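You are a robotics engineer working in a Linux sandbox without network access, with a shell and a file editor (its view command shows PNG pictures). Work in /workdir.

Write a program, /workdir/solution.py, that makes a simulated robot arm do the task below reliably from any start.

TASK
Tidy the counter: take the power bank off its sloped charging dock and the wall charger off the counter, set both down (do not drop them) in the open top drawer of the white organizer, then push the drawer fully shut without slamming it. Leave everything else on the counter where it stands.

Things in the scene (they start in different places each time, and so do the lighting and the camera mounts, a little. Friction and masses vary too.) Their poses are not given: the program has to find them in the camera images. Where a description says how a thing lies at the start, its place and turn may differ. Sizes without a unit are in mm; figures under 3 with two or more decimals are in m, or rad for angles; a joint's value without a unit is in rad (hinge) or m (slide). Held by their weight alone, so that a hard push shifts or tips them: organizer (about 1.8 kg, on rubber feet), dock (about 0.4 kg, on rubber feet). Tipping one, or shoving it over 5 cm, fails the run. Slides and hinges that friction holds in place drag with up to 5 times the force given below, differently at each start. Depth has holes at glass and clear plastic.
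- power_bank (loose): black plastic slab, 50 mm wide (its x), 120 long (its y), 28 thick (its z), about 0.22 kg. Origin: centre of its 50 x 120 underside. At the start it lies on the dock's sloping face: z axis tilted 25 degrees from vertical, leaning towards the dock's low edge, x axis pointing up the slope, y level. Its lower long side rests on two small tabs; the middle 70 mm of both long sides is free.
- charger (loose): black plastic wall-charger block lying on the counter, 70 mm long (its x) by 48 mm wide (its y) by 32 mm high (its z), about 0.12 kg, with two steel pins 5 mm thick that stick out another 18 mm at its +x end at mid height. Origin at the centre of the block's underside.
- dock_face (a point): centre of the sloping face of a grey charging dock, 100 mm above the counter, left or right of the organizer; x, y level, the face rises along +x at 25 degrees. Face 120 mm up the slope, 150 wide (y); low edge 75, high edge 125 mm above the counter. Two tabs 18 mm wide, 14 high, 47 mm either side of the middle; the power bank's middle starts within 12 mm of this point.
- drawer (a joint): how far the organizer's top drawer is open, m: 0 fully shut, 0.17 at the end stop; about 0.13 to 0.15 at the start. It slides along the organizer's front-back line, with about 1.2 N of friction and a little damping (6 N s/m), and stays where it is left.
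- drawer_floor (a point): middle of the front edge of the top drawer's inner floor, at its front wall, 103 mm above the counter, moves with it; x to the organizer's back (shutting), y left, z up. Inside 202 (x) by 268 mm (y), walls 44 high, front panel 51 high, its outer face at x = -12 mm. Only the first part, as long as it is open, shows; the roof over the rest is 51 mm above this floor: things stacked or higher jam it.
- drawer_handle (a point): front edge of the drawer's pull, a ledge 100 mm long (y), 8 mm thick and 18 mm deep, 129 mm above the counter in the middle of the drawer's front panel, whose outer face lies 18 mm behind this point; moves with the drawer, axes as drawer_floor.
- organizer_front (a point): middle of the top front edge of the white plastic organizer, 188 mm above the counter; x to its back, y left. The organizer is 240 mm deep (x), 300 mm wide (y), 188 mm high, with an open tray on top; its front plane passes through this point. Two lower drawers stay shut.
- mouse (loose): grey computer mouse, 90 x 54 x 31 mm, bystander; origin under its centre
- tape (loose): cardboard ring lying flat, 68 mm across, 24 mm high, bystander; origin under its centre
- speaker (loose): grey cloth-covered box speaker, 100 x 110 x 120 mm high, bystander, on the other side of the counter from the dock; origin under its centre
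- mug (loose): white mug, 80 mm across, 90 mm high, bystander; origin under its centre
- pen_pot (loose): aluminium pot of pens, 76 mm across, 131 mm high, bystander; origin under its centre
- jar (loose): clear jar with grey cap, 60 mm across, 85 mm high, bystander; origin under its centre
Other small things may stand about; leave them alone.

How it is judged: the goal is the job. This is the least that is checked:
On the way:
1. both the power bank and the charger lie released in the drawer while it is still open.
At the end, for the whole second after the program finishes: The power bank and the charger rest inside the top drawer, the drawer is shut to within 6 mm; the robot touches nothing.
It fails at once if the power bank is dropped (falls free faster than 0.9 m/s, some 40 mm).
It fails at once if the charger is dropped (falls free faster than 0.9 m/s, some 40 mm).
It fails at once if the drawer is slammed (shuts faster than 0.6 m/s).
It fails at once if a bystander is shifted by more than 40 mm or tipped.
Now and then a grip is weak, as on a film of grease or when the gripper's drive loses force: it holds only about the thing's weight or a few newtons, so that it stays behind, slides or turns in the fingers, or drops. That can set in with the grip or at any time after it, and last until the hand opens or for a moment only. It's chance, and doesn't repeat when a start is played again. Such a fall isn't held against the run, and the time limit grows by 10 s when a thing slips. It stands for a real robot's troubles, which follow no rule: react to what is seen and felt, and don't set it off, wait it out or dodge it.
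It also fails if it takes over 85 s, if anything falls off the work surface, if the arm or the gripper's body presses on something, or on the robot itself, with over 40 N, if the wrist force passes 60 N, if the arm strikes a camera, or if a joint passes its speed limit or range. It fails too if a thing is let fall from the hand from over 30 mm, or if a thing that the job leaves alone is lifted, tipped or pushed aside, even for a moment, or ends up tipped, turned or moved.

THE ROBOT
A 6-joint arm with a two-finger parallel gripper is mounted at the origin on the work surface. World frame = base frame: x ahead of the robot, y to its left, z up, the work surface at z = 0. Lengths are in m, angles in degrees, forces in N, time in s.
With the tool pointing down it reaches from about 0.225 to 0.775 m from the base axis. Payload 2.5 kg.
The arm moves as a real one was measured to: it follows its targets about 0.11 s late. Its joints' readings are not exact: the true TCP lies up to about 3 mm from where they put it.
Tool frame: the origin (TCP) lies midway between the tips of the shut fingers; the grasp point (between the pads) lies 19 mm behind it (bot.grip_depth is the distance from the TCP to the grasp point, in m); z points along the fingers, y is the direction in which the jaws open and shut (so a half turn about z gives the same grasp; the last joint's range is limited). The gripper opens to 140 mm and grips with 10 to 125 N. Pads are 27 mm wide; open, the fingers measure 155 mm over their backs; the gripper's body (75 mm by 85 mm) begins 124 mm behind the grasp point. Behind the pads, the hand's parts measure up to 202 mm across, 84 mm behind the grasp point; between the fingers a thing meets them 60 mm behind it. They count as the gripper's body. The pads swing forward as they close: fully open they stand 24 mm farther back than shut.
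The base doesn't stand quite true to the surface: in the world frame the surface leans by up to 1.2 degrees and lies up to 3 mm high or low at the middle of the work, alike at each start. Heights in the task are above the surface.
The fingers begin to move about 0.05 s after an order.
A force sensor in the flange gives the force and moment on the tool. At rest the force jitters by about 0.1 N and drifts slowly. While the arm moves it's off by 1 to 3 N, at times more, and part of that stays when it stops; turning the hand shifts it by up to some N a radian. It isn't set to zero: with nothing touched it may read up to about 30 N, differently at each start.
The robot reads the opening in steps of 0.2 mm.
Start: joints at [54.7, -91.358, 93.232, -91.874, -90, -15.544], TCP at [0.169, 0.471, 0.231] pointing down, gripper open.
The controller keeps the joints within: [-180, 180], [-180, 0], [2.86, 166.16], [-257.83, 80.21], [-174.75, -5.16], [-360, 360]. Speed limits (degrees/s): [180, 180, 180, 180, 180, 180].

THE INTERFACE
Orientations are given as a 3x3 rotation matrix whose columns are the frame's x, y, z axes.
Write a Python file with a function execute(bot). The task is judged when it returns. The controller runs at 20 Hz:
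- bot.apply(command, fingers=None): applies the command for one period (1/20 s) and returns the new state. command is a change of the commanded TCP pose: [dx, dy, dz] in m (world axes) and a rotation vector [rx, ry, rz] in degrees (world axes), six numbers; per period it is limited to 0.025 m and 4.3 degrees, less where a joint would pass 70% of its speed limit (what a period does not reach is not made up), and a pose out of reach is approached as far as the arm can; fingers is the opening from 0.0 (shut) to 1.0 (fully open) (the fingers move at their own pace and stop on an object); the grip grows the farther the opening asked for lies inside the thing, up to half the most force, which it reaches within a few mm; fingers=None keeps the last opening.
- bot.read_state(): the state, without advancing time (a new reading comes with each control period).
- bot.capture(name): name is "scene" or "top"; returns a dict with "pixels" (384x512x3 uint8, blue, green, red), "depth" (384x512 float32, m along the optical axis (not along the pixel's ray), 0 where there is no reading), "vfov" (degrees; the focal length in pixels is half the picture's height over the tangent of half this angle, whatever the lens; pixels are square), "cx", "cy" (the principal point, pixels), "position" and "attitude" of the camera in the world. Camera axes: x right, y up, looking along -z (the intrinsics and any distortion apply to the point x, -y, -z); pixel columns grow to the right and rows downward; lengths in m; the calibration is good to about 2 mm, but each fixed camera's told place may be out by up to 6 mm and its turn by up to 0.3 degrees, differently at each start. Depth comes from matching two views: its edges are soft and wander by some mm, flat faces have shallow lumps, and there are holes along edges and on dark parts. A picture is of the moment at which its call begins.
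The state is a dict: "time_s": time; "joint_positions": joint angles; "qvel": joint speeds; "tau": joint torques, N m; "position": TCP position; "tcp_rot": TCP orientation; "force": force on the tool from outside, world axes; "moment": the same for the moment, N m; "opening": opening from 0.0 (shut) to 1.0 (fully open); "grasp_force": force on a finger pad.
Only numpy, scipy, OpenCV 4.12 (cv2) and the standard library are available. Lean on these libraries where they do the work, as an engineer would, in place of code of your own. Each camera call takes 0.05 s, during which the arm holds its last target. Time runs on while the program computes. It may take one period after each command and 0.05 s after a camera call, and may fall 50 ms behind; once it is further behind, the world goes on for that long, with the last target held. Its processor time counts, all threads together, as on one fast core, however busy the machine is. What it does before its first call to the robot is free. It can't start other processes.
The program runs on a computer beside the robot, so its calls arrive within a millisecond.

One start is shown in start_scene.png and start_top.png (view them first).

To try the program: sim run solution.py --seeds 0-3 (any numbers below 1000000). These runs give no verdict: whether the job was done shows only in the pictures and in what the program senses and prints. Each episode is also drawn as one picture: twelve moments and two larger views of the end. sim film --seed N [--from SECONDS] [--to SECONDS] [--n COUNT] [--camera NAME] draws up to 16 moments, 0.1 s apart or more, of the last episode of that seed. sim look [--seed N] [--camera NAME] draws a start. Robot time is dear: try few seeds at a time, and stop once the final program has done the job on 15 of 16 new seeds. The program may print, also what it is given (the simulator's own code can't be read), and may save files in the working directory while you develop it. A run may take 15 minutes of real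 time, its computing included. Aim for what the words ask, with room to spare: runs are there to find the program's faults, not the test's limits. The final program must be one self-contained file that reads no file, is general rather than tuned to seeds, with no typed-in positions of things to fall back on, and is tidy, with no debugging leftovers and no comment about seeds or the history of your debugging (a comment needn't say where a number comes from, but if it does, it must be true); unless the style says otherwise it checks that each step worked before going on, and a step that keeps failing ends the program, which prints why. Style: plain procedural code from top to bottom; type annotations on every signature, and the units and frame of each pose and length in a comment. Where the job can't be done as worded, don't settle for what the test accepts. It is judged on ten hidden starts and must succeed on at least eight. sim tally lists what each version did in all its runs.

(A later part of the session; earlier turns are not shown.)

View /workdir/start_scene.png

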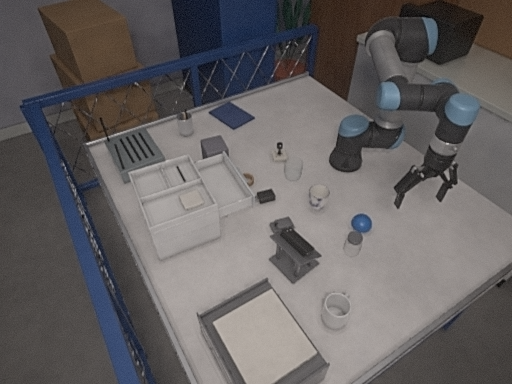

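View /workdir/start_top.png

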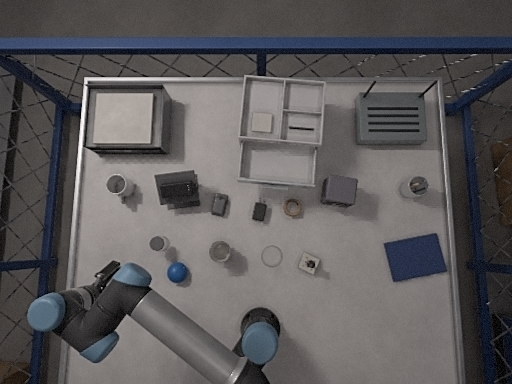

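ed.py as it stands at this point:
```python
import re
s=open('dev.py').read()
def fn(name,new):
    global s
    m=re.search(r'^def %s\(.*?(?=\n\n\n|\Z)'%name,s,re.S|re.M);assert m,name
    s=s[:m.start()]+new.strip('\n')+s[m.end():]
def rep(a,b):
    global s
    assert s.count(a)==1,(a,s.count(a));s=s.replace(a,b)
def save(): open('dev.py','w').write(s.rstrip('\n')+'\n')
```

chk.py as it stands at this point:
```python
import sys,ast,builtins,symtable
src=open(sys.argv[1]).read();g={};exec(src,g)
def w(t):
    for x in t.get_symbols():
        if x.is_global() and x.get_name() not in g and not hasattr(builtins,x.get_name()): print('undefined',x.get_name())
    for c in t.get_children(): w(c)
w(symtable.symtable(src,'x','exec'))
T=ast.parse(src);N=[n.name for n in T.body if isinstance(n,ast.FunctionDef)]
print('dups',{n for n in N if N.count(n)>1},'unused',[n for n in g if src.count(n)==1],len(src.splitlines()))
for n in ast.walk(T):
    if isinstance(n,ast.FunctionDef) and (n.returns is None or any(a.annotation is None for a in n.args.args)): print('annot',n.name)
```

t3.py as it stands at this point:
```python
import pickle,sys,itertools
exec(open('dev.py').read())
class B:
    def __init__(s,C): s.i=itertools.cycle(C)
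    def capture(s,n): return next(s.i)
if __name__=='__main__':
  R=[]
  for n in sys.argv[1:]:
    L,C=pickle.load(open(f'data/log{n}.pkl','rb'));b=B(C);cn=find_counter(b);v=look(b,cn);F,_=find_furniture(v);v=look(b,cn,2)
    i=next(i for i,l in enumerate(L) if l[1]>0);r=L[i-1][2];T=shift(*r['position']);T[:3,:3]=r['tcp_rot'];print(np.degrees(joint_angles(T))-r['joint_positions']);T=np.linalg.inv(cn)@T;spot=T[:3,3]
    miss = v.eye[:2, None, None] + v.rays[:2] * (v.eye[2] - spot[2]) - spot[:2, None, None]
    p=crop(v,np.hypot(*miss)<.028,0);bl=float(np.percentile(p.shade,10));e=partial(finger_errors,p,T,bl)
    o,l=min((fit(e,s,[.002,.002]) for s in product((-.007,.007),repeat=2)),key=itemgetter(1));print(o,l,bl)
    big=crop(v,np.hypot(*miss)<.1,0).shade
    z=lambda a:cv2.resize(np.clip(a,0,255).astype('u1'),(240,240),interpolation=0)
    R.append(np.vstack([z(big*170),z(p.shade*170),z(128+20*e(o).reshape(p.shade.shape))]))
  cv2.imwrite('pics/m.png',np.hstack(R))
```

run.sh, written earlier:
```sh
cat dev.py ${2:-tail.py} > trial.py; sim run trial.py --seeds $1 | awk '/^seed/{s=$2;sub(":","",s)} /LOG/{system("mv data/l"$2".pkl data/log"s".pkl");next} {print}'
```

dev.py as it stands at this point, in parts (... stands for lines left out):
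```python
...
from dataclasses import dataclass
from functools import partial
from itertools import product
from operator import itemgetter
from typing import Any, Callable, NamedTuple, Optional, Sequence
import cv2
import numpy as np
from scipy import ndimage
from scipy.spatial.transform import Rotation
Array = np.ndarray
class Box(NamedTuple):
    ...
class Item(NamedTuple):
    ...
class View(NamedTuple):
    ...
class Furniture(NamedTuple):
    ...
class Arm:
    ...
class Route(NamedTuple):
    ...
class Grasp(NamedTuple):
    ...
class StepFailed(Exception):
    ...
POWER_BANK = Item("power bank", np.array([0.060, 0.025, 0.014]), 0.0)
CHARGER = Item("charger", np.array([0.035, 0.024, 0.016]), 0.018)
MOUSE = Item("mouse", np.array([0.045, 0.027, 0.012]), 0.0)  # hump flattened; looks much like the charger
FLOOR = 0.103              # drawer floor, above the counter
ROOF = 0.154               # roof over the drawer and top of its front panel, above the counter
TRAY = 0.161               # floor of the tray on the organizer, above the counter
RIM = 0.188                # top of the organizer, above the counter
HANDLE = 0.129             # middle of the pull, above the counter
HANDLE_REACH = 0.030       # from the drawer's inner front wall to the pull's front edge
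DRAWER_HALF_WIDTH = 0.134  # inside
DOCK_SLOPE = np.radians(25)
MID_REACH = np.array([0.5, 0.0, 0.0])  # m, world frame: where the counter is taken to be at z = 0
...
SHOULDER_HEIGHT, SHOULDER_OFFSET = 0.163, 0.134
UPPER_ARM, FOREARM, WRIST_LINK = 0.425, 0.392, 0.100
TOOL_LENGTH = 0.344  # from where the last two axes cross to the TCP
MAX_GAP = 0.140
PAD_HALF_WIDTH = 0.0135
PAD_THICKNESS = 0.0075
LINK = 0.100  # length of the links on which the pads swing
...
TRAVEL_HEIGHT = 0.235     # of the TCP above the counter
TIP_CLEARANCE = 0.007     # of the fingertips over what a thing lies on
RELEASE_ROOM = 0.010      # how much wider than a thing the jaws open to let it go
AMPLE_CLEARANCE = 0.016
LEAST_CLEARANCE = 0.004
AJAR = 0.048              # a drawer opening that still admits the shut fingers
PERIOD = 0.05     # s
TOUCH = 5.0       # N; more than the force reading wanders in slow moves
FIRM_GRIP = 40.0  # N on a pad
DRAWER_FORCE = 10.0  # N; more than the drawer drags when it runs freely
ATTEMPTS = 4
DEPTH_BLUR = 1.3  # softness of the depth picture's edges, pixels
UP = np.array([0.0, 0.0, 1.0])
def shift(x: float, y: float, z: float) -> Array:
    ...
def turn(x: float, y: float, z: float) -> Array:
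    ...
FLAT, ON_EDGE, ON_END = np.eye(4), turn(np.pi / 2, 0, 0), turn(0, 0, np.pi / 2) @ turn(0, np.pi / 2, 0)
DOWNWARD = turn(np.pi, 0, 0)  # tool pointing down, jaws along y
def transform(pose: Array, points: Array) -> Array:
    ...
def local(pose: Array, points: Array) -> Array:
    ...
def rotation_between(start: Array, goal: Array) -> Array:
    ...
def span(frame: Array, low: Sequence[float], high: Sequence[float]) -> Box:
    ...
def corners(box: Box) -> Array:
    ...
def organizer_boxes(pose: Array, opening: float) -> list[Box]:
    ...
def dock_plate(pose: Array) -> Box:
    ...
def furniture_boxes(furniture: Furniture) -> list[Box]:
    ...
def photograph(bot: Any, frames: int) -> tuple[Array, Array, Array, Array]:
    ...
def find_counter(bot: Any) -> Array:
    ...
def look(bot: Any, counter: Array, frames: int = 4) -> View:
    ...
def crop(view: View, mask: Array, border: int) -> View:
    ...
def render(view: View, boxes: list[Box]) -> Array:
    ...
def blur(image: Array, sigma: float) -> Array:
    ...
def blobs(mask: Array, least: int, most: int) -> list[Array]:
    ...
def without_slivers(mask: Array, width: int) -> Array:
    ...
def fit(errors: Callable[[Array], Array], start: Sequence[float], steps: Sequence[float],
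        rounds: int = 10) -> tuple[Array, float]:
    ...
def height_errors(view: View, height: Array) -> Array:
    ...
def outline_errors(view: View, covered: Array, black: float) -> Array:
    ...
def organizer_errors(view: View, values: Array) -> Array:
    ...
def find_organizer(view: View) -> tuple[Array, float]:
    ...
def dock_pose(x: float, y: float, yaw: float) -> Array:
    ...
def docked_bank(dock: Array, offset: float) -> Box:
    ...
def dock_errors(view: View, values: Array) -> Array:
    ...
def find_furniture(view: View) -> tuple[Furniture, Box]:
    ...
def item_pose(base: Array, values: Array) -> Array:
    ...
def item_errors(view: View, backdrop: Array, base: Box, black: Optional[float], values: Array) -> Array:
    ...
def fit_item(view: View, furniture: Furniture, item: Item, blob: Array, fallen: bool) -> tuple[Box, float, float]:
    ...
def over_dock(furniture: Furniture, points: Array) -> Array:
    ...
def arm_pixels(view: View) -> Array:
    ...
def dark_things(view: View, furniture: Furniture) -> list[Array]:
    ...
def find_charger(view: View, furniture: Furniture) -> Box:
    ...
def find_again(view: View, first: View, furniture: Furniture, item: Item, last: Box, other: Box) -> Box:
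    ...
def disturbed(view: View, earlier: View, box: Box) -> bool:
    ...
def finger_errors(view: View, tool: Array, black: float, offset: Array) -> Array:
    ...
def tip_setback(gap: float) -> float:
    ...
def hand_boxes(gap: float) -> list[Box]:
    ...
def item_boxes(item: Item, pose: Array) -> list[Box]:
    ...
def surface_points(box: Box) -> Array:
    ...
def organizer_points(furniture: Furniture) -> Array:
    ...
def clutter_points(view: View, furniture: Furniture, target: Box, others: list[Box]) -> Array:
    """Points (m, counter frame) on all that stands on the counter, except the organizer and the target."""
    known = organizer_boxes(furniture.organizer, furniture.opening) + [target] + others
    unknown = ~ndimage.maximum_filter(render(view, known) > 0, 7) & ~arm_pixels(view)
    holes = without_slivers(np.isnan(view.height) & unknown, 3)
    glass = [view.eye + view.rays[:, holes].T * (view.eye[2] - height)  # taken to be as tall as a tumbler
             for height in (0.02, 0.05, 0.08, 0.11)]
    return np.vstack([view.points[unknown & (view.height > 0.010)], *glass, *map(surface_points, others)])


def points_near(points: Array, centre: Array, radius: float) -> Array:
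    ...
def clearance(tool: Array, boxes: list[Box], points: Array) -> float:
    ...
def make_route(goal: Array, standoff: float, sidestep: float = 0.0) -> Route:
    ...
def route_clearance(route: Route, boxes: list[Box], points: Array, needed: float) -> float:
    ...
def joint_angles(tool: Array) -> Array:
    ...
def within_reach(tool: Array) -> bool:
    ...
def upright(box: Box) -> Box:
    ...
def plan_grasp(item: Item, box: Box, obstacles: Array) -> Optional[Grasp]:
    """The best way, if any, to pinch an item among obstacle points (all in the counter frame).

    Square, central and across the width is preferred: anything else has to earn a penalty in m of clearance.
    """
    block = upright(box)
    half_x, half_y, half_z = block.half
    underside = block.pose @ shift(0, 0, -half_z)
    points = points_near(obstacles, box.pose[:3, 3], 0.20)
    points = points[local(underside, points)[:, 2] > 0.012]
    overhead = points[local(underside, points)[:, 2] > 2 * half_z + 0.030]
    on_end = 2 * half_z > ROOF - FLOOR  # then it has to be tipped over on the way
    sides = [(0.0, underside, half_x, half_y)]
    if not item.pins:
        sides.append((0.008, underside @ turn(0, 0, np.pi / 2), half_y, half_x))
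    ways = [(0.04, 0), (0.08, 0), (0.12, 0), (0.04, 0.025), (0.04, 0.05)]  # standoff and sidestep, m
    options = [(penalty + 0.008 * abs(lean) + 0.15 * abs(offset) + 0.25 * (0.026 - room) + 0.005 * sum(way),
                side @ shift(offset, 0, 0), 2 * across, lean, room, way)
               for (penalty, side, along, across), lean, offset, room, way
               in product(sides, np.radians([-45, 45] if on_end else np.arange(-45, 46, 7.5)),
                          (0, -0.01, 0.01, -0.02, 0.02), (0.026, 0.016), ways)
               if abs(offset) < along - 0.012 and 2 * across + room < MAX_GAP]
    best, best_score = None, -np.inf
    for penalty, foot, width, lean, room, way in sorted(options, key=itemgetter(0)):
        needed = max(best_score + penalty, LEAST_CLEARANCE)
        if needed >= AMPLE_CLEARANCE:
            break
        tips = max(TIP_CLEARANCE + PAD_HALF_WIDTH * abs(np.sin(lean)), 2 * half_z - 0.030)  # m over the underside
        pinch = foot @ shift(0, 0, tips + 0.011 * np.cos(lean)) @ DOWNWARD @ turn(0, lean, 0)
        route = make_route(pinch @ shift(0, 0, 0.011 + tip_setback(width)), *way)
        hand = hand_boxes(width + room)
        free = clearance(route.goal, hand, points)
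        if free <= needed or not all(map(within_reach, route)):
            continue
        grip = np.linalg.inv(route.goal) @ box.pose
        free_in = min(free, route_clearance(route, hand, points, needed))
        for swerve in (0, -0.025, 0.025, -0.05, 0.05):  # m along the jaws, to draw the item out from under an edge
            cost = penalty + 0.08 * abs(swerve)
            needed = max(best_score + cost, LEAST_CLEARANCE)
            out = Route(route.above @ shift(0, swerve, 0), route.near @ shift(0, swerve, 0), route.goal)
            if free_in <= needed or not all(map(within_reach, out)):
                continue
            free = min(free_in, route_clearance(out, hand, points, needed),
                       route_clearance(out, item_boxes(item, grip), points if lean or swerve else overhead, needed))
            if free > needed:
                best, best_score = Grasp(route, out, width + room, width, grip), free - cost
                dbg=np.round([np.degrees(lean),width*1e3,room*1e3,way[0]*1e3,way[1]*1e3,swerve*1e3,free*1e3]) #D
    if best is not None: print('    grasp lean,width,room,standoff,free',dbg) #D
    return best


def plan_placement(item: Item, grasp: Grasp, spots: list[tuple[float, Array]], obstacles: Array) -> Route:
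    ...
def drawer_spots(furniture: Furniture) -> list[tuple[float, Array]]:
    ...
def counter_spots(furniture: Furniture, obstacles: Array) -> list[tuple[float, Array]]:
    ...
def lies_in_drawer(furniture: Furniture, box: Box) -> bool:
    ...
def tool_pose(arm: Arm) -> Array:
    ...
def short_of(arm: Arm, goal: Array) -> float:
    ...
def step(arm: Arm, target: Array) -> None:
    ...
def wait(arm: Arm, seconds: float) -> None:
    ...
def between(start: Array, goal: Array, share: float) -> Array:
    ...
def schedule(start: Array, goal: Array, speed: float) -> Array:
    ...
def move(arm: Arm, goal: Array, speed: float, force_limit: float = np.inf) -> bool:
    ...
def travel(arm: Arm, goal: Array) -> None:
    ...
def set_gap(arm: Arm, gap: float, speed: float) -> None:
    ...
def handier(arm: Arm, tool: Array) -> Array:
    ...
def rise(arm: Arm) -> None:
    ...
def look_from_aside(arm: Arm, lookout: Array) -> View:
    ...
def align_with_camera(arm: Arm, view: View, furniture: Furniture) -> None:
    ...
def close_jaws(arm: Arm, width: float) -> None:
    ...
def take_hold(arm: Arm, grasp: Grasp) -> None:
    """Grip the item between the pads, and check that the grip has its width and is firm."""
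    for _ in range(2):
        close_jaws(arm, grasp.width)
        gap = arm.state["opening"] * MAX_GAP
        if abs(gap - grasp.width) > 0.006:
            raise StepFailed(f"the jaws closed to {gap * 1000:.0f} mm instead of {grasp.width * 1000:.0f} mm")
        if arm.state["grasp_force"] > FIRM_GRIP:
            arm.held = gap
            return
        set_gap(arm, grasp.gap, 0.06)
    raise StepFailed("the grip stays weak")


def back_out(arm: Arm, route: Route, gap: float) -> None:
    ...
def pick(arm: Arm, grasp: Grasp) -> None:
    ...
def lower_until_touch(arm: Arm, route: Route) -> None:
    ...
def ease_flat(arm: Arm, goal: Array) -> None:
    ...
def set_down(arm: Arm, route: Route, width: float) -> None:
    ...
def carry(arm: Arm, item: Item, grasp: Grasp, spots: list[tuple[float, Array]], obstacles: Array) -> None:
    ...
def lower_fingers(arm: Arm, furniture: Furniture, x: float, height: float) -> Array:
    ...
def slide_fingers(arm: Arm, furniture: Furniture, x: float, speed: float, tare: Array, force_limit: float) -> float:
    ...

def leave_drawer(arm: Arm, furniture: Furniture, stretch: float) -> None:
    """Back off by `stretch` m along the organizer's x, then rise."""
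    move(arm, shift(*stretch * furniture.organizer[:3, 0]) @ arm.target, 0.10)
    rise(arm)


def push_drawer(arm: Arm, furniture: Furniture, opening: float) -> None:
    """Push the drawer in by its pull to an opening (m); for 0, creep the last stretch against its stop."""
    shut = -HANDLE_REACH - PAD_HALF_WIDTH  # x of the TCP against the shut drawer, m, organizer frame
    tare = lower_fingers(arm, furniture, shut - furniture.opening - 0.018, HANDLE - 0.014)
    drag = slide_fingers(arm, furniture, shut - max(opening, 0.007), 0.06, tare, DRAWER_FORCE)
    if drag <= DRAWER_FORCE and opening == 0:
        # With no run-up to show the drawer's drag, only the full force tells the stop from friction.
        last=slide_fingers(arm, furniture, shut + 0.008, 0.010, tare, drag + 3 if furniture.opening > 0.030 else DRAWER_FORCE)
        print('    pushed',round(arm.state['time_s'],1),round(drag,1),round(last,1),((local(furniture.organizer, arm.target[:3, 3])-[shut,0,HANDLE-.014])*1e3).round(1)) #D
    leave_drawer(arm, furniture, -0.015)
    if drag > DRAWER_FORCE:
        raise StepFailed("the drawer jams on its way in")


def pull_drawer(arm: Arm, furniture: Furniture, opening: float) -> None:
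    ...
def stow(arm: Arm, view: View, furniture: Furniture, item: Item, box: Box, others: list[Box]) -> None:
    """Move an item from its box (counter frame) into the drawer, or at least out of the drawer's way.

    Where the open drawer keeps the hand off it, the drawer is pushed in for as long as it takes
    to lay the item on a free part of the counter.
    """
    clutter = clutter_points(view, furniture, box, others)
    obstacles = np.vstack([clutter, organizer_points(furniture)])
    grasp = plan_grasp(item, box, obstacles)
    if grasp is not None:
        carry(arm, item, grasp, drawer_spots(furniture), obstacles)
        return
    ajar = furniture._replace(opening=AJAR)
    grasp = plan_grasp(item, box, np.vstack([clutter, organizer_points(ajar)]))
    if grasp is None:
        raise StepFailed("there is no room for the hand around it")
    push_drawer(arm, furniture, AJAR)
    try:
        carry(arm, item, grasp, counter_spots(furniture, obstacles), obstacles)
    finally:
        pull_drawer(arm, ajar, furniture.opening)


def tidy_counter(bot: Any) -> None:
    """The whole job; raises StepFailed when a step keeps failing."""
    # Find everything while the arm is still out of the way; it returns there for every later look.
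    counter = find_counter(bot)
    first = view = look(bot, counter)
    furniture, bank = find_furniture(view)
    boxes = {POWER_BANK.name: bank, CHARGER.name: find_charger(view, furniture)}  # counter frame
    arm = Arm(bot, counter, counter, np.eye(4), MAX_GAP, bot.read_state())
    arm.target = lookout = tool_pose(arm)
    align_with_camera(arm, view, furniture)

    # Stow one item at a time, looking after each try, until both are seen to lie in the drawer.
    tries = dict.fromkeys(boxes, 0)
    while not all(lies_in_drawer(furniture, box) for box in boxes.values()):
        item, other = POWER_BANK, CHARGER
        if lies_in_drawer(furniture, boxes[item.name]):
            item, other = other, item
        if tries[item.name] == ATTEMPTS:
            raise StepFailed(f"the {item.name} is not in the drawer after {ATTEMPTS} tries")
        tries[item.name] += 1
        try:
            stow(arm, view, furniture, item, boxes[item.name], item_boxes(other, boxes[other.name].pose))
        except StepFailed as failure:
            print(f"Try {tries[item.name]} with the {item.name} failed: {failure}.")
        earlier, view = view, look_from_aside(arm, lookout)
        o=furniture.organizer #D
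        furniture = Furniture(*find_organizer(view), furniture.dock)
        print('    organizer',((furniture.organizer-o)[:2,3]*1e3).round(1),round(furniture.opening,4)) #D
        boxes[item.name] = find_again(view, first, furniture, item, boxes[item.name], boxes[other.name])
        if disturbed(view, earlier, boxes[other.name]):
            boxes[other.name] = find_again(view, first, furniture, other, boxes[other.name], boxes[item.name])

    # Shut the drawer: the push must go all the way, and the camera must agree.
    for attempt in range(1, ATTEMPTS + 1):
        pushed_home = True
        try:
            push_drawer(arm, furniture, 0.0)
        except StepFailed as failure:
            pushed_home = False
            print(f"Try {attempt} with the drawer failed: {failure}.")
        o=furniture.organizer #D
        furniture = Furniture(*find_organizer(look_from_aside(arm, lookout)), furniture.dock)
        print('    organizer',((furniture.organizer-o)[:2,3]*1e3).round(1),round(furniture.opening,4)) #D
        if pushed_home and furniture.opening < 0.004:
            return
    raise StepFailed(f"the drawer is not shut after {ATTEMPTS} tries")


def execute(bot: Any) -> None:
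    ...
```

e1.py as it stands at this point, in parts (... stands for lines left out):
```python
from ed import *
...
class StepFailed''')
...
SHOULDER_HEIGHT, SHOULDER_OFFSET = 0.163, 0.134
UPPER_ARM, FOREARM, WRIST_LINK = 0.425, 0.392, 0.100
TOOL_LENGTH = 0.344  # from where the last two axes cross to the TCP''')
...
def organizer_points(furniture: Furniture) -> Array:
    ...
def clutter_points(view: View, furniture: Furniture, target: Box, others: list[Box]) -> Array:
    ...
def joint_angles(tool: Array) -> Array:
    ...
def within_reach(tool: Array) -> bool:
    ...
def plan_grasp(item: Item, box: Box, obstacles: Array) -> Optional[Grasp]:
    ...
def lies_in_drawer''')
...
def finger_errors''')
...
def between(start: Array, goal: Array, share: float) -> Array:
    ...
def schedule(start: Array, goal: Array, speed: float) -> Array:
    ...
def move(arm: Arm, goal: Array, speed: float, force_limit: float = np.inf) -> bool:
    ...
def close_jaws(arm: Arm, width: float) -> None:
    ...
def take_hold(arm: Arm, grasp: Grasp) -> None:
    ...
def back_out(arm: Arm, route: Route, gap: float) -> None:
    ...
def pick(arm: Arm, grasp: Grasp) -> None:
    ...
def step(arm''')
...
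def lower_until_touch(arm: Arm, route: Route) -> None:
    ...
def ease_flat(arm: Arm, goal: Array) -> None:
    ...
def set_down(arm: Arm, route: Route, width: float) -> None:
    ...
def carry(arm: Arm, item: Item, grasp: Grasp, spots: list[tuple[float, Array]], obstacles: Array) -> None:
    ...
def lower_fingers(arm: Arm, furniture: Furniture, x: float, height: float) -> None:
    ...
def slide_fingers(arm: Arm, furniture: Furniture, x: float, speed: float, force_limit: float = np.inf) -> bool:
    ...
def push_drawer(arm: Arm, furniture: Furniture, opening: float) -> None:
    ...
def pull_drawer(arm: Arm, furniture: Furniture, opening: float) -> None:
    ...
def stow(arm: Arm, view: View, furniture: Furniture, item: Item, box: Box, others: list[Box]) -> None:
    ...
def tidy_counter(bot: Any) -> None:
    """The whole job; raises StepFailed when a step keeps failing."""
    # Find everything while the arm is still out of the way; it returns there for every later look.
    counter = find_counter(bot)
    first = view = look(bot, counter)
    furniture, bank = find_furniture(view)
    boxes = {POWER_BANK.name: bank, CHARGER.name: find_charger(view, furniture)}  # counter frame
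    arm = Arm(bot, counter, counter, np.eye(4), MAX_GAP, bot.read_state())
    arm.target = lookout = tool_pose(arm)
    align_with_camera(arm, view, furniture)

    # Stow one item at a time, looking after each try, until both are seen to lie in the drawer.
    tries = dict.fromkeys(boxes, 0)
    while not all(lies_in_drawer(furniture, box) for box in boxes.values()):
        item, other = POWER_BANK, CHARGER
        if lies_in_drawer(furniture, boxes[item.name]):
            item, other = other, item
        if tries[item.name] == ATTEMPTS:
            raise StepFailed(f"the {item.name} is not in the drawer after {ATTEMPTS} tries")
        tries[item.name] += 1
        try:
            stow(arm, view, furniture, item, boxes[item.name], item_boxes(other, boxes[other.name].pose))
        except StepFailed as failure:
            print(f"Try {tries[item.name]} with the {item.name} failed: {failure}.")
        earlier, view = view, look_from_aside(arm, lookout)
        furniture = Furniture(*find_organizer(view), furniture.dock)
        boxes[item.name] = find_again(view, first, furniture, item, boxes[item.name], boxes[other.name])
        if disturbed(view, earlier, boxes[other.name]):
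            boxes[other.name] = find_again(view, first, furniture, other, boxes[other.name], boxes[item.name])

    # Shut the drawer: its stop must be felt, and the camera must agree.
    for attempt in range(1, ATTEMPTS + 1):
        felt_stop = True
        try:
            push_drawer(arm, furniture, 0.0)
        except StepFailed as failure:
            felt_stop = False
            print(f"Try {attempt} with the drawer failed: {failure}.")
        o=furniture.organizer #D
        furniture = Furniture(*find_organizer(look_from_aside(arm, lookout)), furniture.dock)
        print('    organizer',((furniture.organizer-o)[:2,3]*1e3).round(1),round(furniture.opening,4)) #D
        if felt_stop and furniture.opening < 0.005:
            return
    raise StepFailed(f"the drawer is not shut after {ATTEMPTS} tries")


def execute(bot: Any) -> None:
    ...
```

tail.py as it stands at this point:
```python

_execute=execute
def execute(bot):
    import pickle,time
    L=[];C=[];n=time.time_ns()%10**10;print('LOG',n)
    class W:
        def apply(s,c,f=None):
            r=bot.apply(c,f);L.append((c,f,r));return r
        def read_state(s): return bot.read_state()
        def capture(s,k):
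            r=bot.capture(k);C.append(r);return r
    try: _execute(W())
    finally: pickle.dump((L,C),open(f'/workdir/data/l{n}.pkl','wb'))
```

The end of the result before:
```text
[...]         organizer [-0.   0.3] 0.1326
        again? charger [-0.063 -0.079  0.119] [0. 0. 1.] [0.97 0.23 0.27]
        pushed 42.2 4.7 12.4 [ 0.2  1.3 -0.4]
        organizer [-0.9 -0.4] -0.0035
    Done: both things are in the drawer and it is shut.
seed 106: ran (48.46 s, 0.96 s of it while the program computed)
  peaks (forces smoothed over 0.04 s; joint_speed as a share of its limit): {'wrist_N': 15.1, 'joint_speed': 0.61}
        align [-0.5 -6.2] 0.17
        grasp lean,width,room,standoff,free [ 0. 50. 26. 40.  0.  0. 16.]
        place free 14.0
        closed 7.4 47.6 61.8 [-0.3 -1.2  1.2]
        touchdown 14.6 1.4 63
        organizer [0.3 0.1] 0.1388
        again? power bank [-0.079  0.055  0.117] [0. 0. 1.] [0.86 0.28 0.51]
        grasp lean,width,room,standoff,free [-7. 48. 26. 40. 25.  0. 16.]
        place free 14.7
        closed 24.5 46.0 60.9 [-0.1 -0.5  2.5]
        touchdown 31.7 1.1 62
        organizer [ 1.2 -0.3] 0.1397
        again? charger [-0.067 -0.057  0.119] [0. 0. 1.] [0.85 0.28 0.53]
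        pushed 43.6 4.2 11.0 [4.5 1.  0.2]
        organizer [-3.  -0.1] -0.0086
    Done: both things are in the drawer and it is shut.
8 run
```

```bash
cd /workdir; cat > e6.py <<'E'
from ed import *
fn('push_drawer','''
def push_drawer(arm: Arm, furniture: Furniture, opening: float) -> bool:
    """Push the drawer in by its pull to an opening (m); for 0, creep home and return whether its stop was felt."""
    shut = -HANDLE_REACH - PAD_HALF_WIDTH  # x of the TCP against the shut drawer, m, organizer frame
    tare = lower_fingers(arm, furniture, shut - furniture.opening - 0.018, HANDLE - 0.014)
    drag = slide_fingers(arm, furniture, shut - max(opening, 0.007), 0.06, tare, DRAWER_FORCE)
    felt_stop = False
    if drag <= DRAWER_FORCE and opening == 0:
        stop_force = drag + 3 if furniture.opening > 0.030 else DRAWER_FORCE  # N; a short push shows no drag
        felt_stop = slide_fingers(arm, furniture, shut + 0.010, 0.010, tare, stop_force) > stop_force
        print('    pushed',round(arm.state['time_s'],1),round(drag,1),felt_stop,((local(furniture.organizer, arm.target[:3, 3])-[shut,0,HANDLE-.014])*1e3).round(1)) #D
    leave_drawer(arm, furniture, -0.015)
    if drag > DRAWER_FORCE:
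        raise StepFailed("the drawer jams on its way in")
    return felt_stop
''')
rep('''        pushed_home = True
        try:
            push_drawer(arm, furniture, 0.0)''','''        try:
            felt_stop = push_drawer(arm, furniture, 0.0)''')
rep('pushed_home = False','felt_stop = False')
rep('if pushed_home and furniture.opening < 0.004:','if furniture.opening < (0.006 if felt_stop else 0.002):  # m')
rep('the push must go all the way, and the camera must agree.','the camera must see it shut, by a stricter measure if its stop was not felt.')
save()
E
python3 e6.py; python3 chk.py dev.py
cat > inj.sh <<'E'
# seed nth-grasp delay mode
python3 - "$@" <<'P'
import sys
_,seed,nth,delay,mode=sys.argv
t=open('tail.py').read()
t=t.replace("    class W:","    S={'n':0,'on':False,'t':1e9,'done':False,'w':0}\n    class W:")
t=t.replace("            r=bot.apply(c,f);",f"""            st=bot.read_state()
            if st['grasp_force']>50 and not S['on']:
                S['n']+=1
                if S['n']=={nth}: S['t']=st['time_s']+{delay};S['w']=0.050 if {nth}==1 else 0.048
            S['on']=st['grasp_force']>50
            dt=st['time_s']-S['t']
            if '{mode}'=='drop' and 0<dt<.3: f=(S['w']+.002)/.14
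            if '{mode}'=='turn' and 0<dt<.5: f=(S['w']-.0002)/.14
            r=bot.apply(c,f);""")
if mode=='turn': t+='''
_pg=plan_grasp;_n=[]
def plan_grasp(item,box,obs):
    g=_pg(item,box,obs)
    if not _n:
        _n.append(1);d=shift(.014,0,0);g=g._replace(way_in=Route(*(p@d for p in g.way_in)),way_out=Route(*(p@d for p in g.way_out)),grip=np.linalg.inv(d)@g.grip)
    return g
'''
open('tail_i.py','w').write(t)
P
bash run.sh $1 tail_i.py | grep -v 'charger?\|printed\|align\|place free'
E
bash inj.sh 110 1 1.6 drop; bash inj.sh 111 1 2.7 drop; bash inj.sh 112 2 3.0 drop; bash inj.sh 113 1 3.3 turn
```

```text
dups set() unused ['execute'] 1120
seed 110: ran (56.4 s, 1.45 s of it while the program computed)
  peaks (forces smoothed over 0.04 s; joint_speed as a share of its limit): {'wrist_N': 11.03, 'joint_speed': 0.59}
        grasp lean,width,room,standoff,free [ 0. 50. 26. 40.  0.  0. 16.]
        closed 7.8 47.6 61.6 [-1.  -0.1  2.8]
    Try 1 with the power bank failed: it slipped out of the fingers.
        organizer [-0.4  0.2] 0.1308
        again? power bank [-0.283  0.373  0.014] [0. 0. 1.] [0.9  0.38 0.53]
        grasp lean,width,room,standoff,free [ 0. 50. 26. 40.  0.  0. 16.]
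        closed 16.3 47.6 62.1 [0.9 1.5 2.7]
        touchdown 23.9 1.7 63
        organizer [ 0.3 -0.3] 0.1311
        again? power bank [-0.075  0.064  0.117] [0. 0. 1.] [0.98 0.2  0.22]
        grasp lean,width,room,standoff,free [-7. 48. 26. 40. 25.  0. 16.]
        closed 33.9 45.8 61.6 [0.9 0.5 2.7]
        touchdown 41.2 1.3 63
        organizer [-0.   0.5] 0.1309
        again? charger [-0.063 -0.058  0.119] [0. 0. 1.] [1.   0.24 0.25]
        pushed 51.9 3.0 True [0.8 1.3 0.8]
        organizer [-1.6 -0.4] -0.0029
    Done: both things are in the drawer and it is shut.
seed 110 drawn, picture: /workdir/pics/film_48_110.png
1 run
seed 111: ran (44.51 s, 0.86 s of it while the program computed)
  peaks (forces smoothed over 0.04 s; joint_speed as a share of its limit): {'wrist_N': 11.62, 'joint_speed': 0.62}
        grasp lean,width,room,standoff,free [ 0. 50. 26. 40.  0.  0. 16.]
        closed 7.8 47.5 61.5 [-0.7 -0.6  3. ]
    Try 1 with the power bank failed: it slipped out of the fingers.
        organizer [0.3 0.1] 0.1404
        again? power bank [-0.061 -0.055  0.117] [0. 0. 1.] [0.92 0.4  0.52]
        grasp lean,width,room,standoff,free [ 0. 48. 26. 40.  0.  0. 16.]
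        closed 20.4 45.8 61.6 [-0.2 -0.7  1.8]
        touchdown 27.7 1.3 63
        organizer [ 0.3 -0.4] 0.1403
        again? charger [-0.068  0.063  0.119] [0. 0. 1.] [0.93 0.26 0.37]
        pushed 39.5 2.4 True [1.2 1.5 0.2]
        organizer [-2.7  1.6] -0.0025
    Done: both things are in the drawer and it is shut.
seed 111 drawn, picture: /workdir/pics/film_49_111.png
1 run
seed 112: ran (42.59 s, 1.24 s of it while the program computed)
  peaks (forces smoothed over 0.04 s; joint_speed as a share of its limit): {'wrist_N': 13.0, 'joint_speed': 0.6}
        grasp lean,width,room,standoff,free [ 0. 50. 26. 40.  0.  0. 16.]
        closed 7.8 47.6 61.7 [-0.8 -0.   2.5]
        touchdown 14.9 0.3 64
        organizer [-0.8  0.4] 0.1259
        again? power bank [-0.075 -0.058  0.117] [0. 0. 1.] [0.97 0.39 0.43]
        grasp lean,width,room,standoff,free [ 0. 48. 26. 40.  0.  0. 16.]
        closed 24.8 45.8 61.6 [ 0.3 -0.1  1.7]
    Try 1 with the charger failed: it slipped out of the fingers.
        organizer [-0.2 -0.5] 0.126
        again? charger [-0.035  0.082  0.119] [0. 0. 1.] [0.96 0.42 0.48]
        pushed 38.0 6.8 True [ 2.8 -0.5 -0.3]
        organizer [-0.2  0.3] -0.0045
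    Done: both things are in the drawer and it is shut.
seed 112 drawn, picture: /workdir/pics/film_50_112.png
1 run
seed 113: ran (53.13 s, 1.12 s of it while the program computed)
  peaks (forces smoothed over 0.04 s; joint_speed as a share of its limit): {'wrist_N': 17.7, 'joint_speed': 0.6}
        grasp lean,width,room,standoff,free [ 0. 50. 26. 40.  0.  0. 16.]
        closed 7.5 54.1 62.0 [ 2.2 -0.7  2.5]
        touchdown 13.3 19.2 66
        EASED 11.380499306342244
        eased to 15.6
        organizer [-0.3 -0.8] 0.1358
        again? power bank [-0.082  0.062  0.117] [0. 0. 1.] [0.75 0.79 1.23]
        again? power bank [-0.142  0.067 -0.009] [0.05 0.7  0.72] [0.43 0.38 1.66]
        grasp lean,width,room,standoff,free [ 0. 48. 26. 40.  0.  0. 16.]
        closed 23.8 46.0 61.2 [0.4 0.4 1.5]
        touchdown 31.0 0.7 63
        organizer [0.2 0. ] 0.1358
        again? charger [-0.064 -0.067  0.119] [0. 0. 1.] [0.92 0.3  0.43]
        again? charger [-0.139  0.085 -0.005] [-0.2   0.64  0.74] [0.38 0.41 1.85]
    Try 1 with the drawer failed: the drawer jams on its way in.
        organizer [ 1.3 -1.3] 0.0774
    Try 2 with the drawer failed: the drawer jams on its way in.
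    Stopped: what stands on the counter does not match the organizer.
seed 113 drawn, picture: /workdir/pics/film_51_113.png
1 run
```

View /workdir/pics/film_51_113.png

```bash
cd /workdir; cp data/log113.pkl data/keep113.pkl; cat > t7.py <<'E'
from t3 import *
L,C=pickle.load(open(f'data/{sys.argv[1]}.pkl','rb'));b=B(C);cn=find_counter(b);first=look(b,cn);F,pb=find_furniture(first);ch=find_charger(first,F);look(b,cn,2);R=[]
m=np.linalg.norm(first.points-transform(F.organizer,np.array([-.07,0,.1])),axis=2)<.16
for k in range((len(C)-8)//4):
    v=look(b,cn);p=crop(v,m,2)
    if k==0: find_again(v,first,F,POWER_BANK,pb,ch)
    R.append(cv2.resize(np.vstack([cv2.cvtColor(np.clip(p.shade*170,0,255).astype('u1'),8),cv2.applyColorMap(np.clip(np.nan_to_num(p.height-.09)/.11*255,0,255).astype('u1'),cv2.COLORMAP_TURBO)]),None,fx=4,fy=4,interpolation=0))
cv2.imwrite('pics/m.png',np.hstack(R))
E
python3 t7.py keep113
```

View /workdir/pics/m.png

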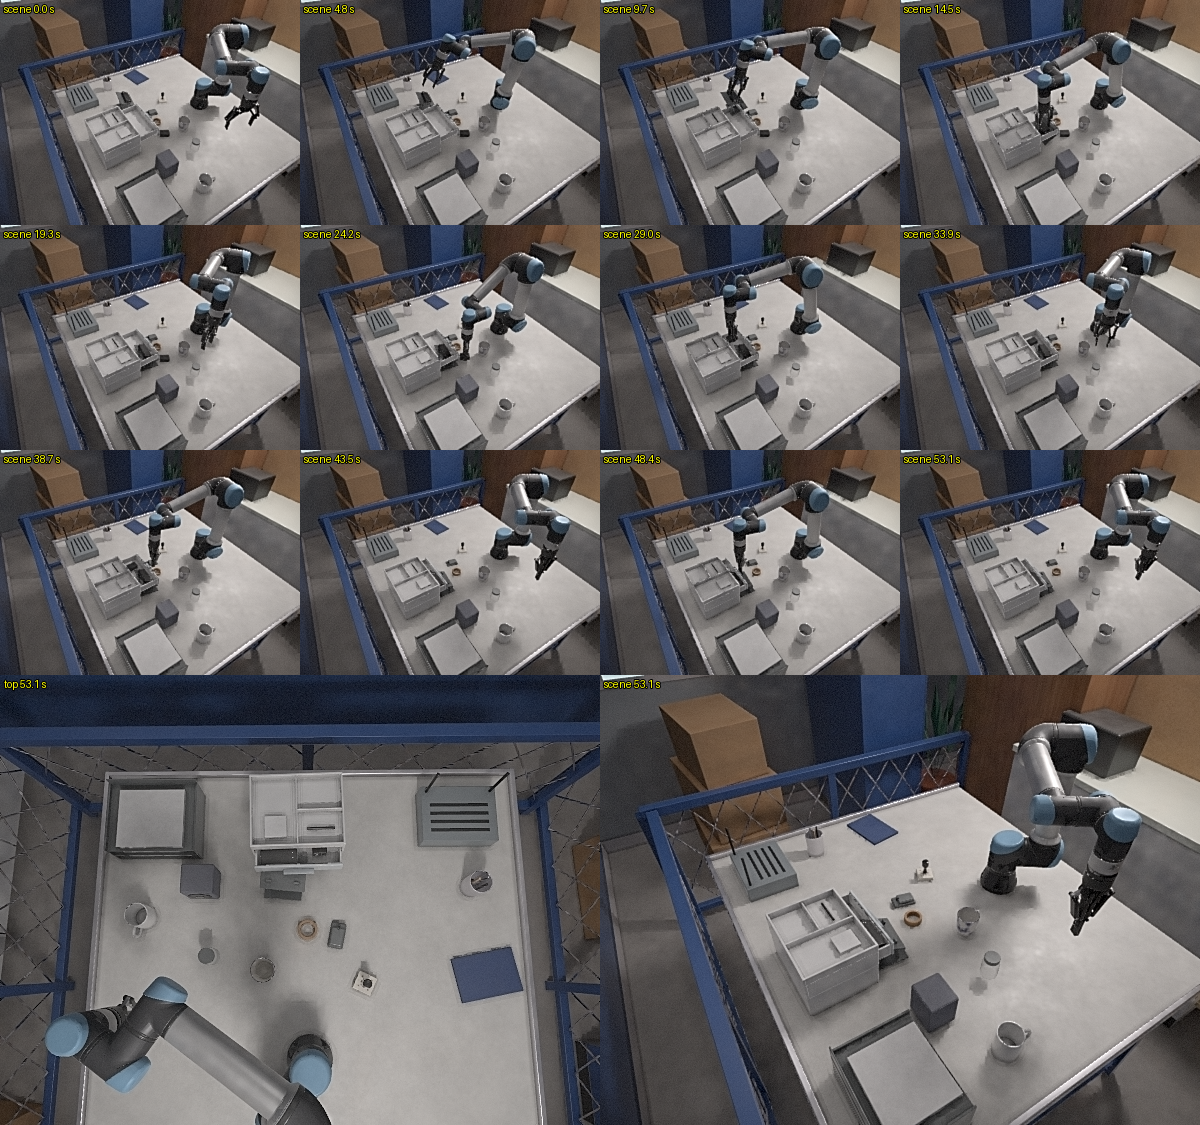

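```text
    charger? [0.445 0.135] [ 0.94  0.32  0.19  0.47 -0.19]
    again? power bank [-0.083  0.061  0.117] [0. 0. 1.] [0.75 0.79 1.23]
    again? power bank [-0.141  0.063  0.014] [0. 0. 1.] [0.5  0.59 1.64]
```

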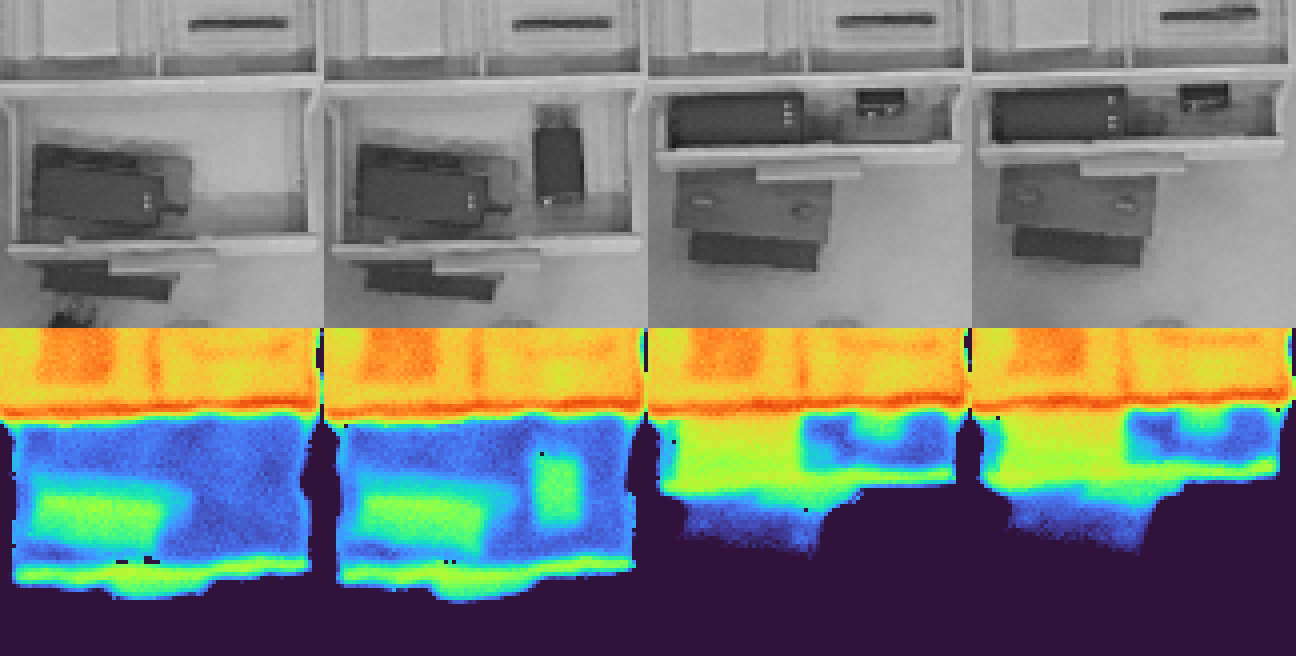

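```bash
cd /workdir; cat > e7.py <<'E'
from ed import *
rep('''    return np.vstack([view.points[unknown & (view.height > 0.010)], *glass, *map(surface_points, others)])''',
'''    tabs = [span(furniture.dock, (-0.032, y - 0.009, 0), (-0.025, y + 0.009, 0.014)) for y in (-0.047, 0.047)]
    return np.vstack([view.points[unknown & (view.height > 0.010)], *glass, *map(surface_points, others + tabs)])''')
rep('''    overhead = points[''','''    apart = points[np.any(np.abs(local(box.pose, points)) > box.half + 0.010, axis=1)]  # not what it rests against
    overhead = points[''')
rep('points if lean or swerve else','apart if lean or swerve else')
rep('if abs(gap - grasp.width) > 0.006:','if not -0.005 < gap - grasp.width < 0.001:  # the pads give a little')
save()
E
python3 e7.py; python3 chk.py dev.py; sed -i 's/shift(.014/shift(-.014/' inj.sh;  bash inj.sh 113 1 3.3 turn; bash inj.sh 114 1 2.15 drop; bash inj.sh 115 2 2.3 drop;  bash inj.sh 116 1 0.9 drop
```

```text
dups set() unused ['execute'] 1122
seed 113: ran (46.36 s, 0.86 s of it while the program computed)
  peaks (forces smoothed over 0.04 s; joint_speed as a share of its limit): {'wrist_N': 14.75, 'joint_speed': 0.6}
        grasp lean,width,room,standoff,free [ 0. 50. 26. 40.  0.  0. 16.]
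        closed 7.5 47.8 61.3 [ 1.7 -1.8  1. ]
        touchdown 14.2 1.6 65
        organizer [-0.4  0. ] 0.1344
        again? power bank [-0.075 -0.065  0.117] [0. 0. 1.] [0.88 0.36 0.54]
        grasp lean,width,room,standoff,free [ 0. 48. 26. 40.  0.  0. 16.]
        closed 23.7 46.1 60.8 [ 0.1 -0.1  1.8]
        touchdown 30.7 0.6 62
        organizer [-0.  -0.9] 0.135
        again? charger [-0.064  0.063  0.119] [0. 0. 1.] [0.97 0.19 0.25]
        pushed 41.6 3.6 True [ 0.9 -0.7 -0.1]
        organizer [-0.8  0.3] -0.003
    Done: both things are in the drawer and it is shut.
seed 113 drawn, picture: /workdir/pics/film_52_113.png
1 run
seed 114: ran (61.51 s, 1.76 s of it while the program computed)
  peaks (forces smoothed over 0.04 s; joint_speed as a share of its limit): {'wrist_N': 9.59, 'joint_speed': 0.62}
        grasp lean,width,room,standoff,free [ 0. 50. 26. 40.  0.  0. 15.]
        closed 7.4 47.6 61.7 [-0.9 -0.5  1.4]
    Try 1 with the power bank failed: it slipped out of the fingers.
        organizer [ 0.8 -0.6] 0.1339
        again? power bank [-0.085 -0.198  0.014] [0. 0. 1.] [0.99 0.19 0.21]
        grasp lean,width,room,standoff,free [ 0. 50. 26. 40.  0. 50. 14.]
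        closed 19.4 48.0 62.2 [0.5 0.8 2.9]
        touchdown 26.8 0.4 62
        organizer [0.2 0.7] 0.1339
        again? power bank [-0.078 -0.061  0.117] [0. 0. 1.] [0.91 0.22 0.36]
        grasp lean,width,room,standoff,free [ 0. 48. 26. 40.  0.  0. 16.]
        closed 37.4 46.0 61.0 [ 1.1 -0.3  1.8]
        touchdown 44.9 2.2 62
        organizer [-0.5 -0. ] 0.1339
        again? charger [-0.063  0.061  0.119] [0. 0. 1.] [0.95 0.21 0.29]
        pushed 56.6 3.4 True [ 3.2 -0.2  0.5]
        organizer [-3.  -0.3] -0.0068
    Done: both things are in the drawer and it is shut.
seed 114 drawn, picture: /workdir/pics/film_53_114.png
1 run
seed 115: ran (82.79 s, 3.74 s of it while the program computed)
  peaks (forces smoothed over 0.04 s; joint_speed as a share of its limit): {'wrist_N': 16.43, 'joint_speed': 0.6}
        grasp lean,width,room,standoff,free [ 0. 50. 26. 40.  0.  0. 16.]
        closed 7.9 47.6 61.9 [0.7 1.3 0.7]
        touchdown 15.4 -0.0 63
        organizer [0.9 0.1] 0.1259
        again? power bank [-0.075 -0.062  0.117] [0. 0. 1.] [0.95 0.42 0.5 ]
        grasp lean,width,room,standoff,free [ 0. 48. 26. 40.  0.  0. 11.]
        closed 31.5 45.8 61.5 [ 0.6 -0.9  2.5]
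    Try 1 with the charger failed: it slipped out of the fingers.
        organizer [-0.8  0.1] 0.1217
        again? charger [-0.123  0.116  0.016] [0. 0. 1.] [0.85 0.5  0.74]
        grasp lean,width,room,standoff,free [-38.  48.  26. 120.   0. -50.   8.]
        TOUCHED [ 0.0008 -0.0002 -0.0184]
    Try 2 with the charger failed: the fingers landed on something.
        organizer [-0.2  0.3] 0.1221
        again? charger [-0.119  0.112  0.008] [ 0.1  -0.14  0.99] [0.78 0.36 0.73]
        grasp lean,width,room,standoff,free [-15.  48.  26.  40.   0.   0.   7.]
        TOUCHED [ 0.0003 -0.0001 -0.0308]
    Try 3 with the charger failed: the fingers landed on something.
        organizer [ 0.3 -0.6] 0.1196
        again? charger [-0.12   0.113  0.016] [0. 0. 1.] [0.94 0.42 0.51]
        grasp lean,width,room,standoff,free [-45.  48.  26. 120.   0.   0.   6.]
        TOUCHED [-0.0006  0.0001 -0.0224]
    Try 4 with the charger failed: the fingers landed on something.
        organizer [-0.5 -0.1] 0.1189
        again? charger [-0.119  0.11   0.016] [0. 0. 1.] [0.91 0.42 0.57]
    Stopped: the charger is not in the drawer after 4 tries.
seed 115 drawn, picture: /workdir/pics/film_54_115.png
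1 run
seed 116: ran (56.92 s, 1.27 s of it while the program computed)
  peaks (forces smoothed over 0.04 s; joint_speed as a share of its limit): {'wrist_N': 12.37, 'joint_speed': 0.6}
        grasp lean,width,room,standoff,free [ 0. 50. 26. 40.  0.  0. 16.]
        closed 7.7 47.6 61.6 [-1.3  0.1  1.8]
    Try 1 with the power bank failed: it slipped out of the fingers.
        organizer [-0.2 -0.1] 0.1362
        again? power bank [-0.124  0.308  0.113] [ 0.03 -0.09  1.  ] [0.96 0.2  0.27]
        grasp lean,width,room,standoff,free [ 0. 50. 26. 40.  0.  0. 16.]
        closed 16.3 47.8 62.4 [-1.   0.2  2.8]
        touchdown 23.7 -1.9 64
        organizer [-0.4 -0. ] 0.1352
        again? power bank [-0.076 -0.058  0.117] [0. 0. 1.] [0.87 0.23 0.44]
        grasp lean,width,room,standoff,free [-15.  48.  26.  40.  25.   0.  16.]
        closed 34.0 45.6 61.6 [ 0.  -0.5  2.5]
        touchdown 41.5 1.0 63
        organizer [ 0.5 -0.3] 0.1353
        again? charger [-0.055  0.07   0.119] [0. 0. 1.] [0.79 0.26 0.61]
        pushed 52.3 3.6 True [2.1 0.7 0.2]
        organizer [-2.  -0.5] -0.0032
    Done: both things are in the drawer and it is shut.
seed 116 drawn, picture: /workdir/pics/film_55_116.png
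1 run
```

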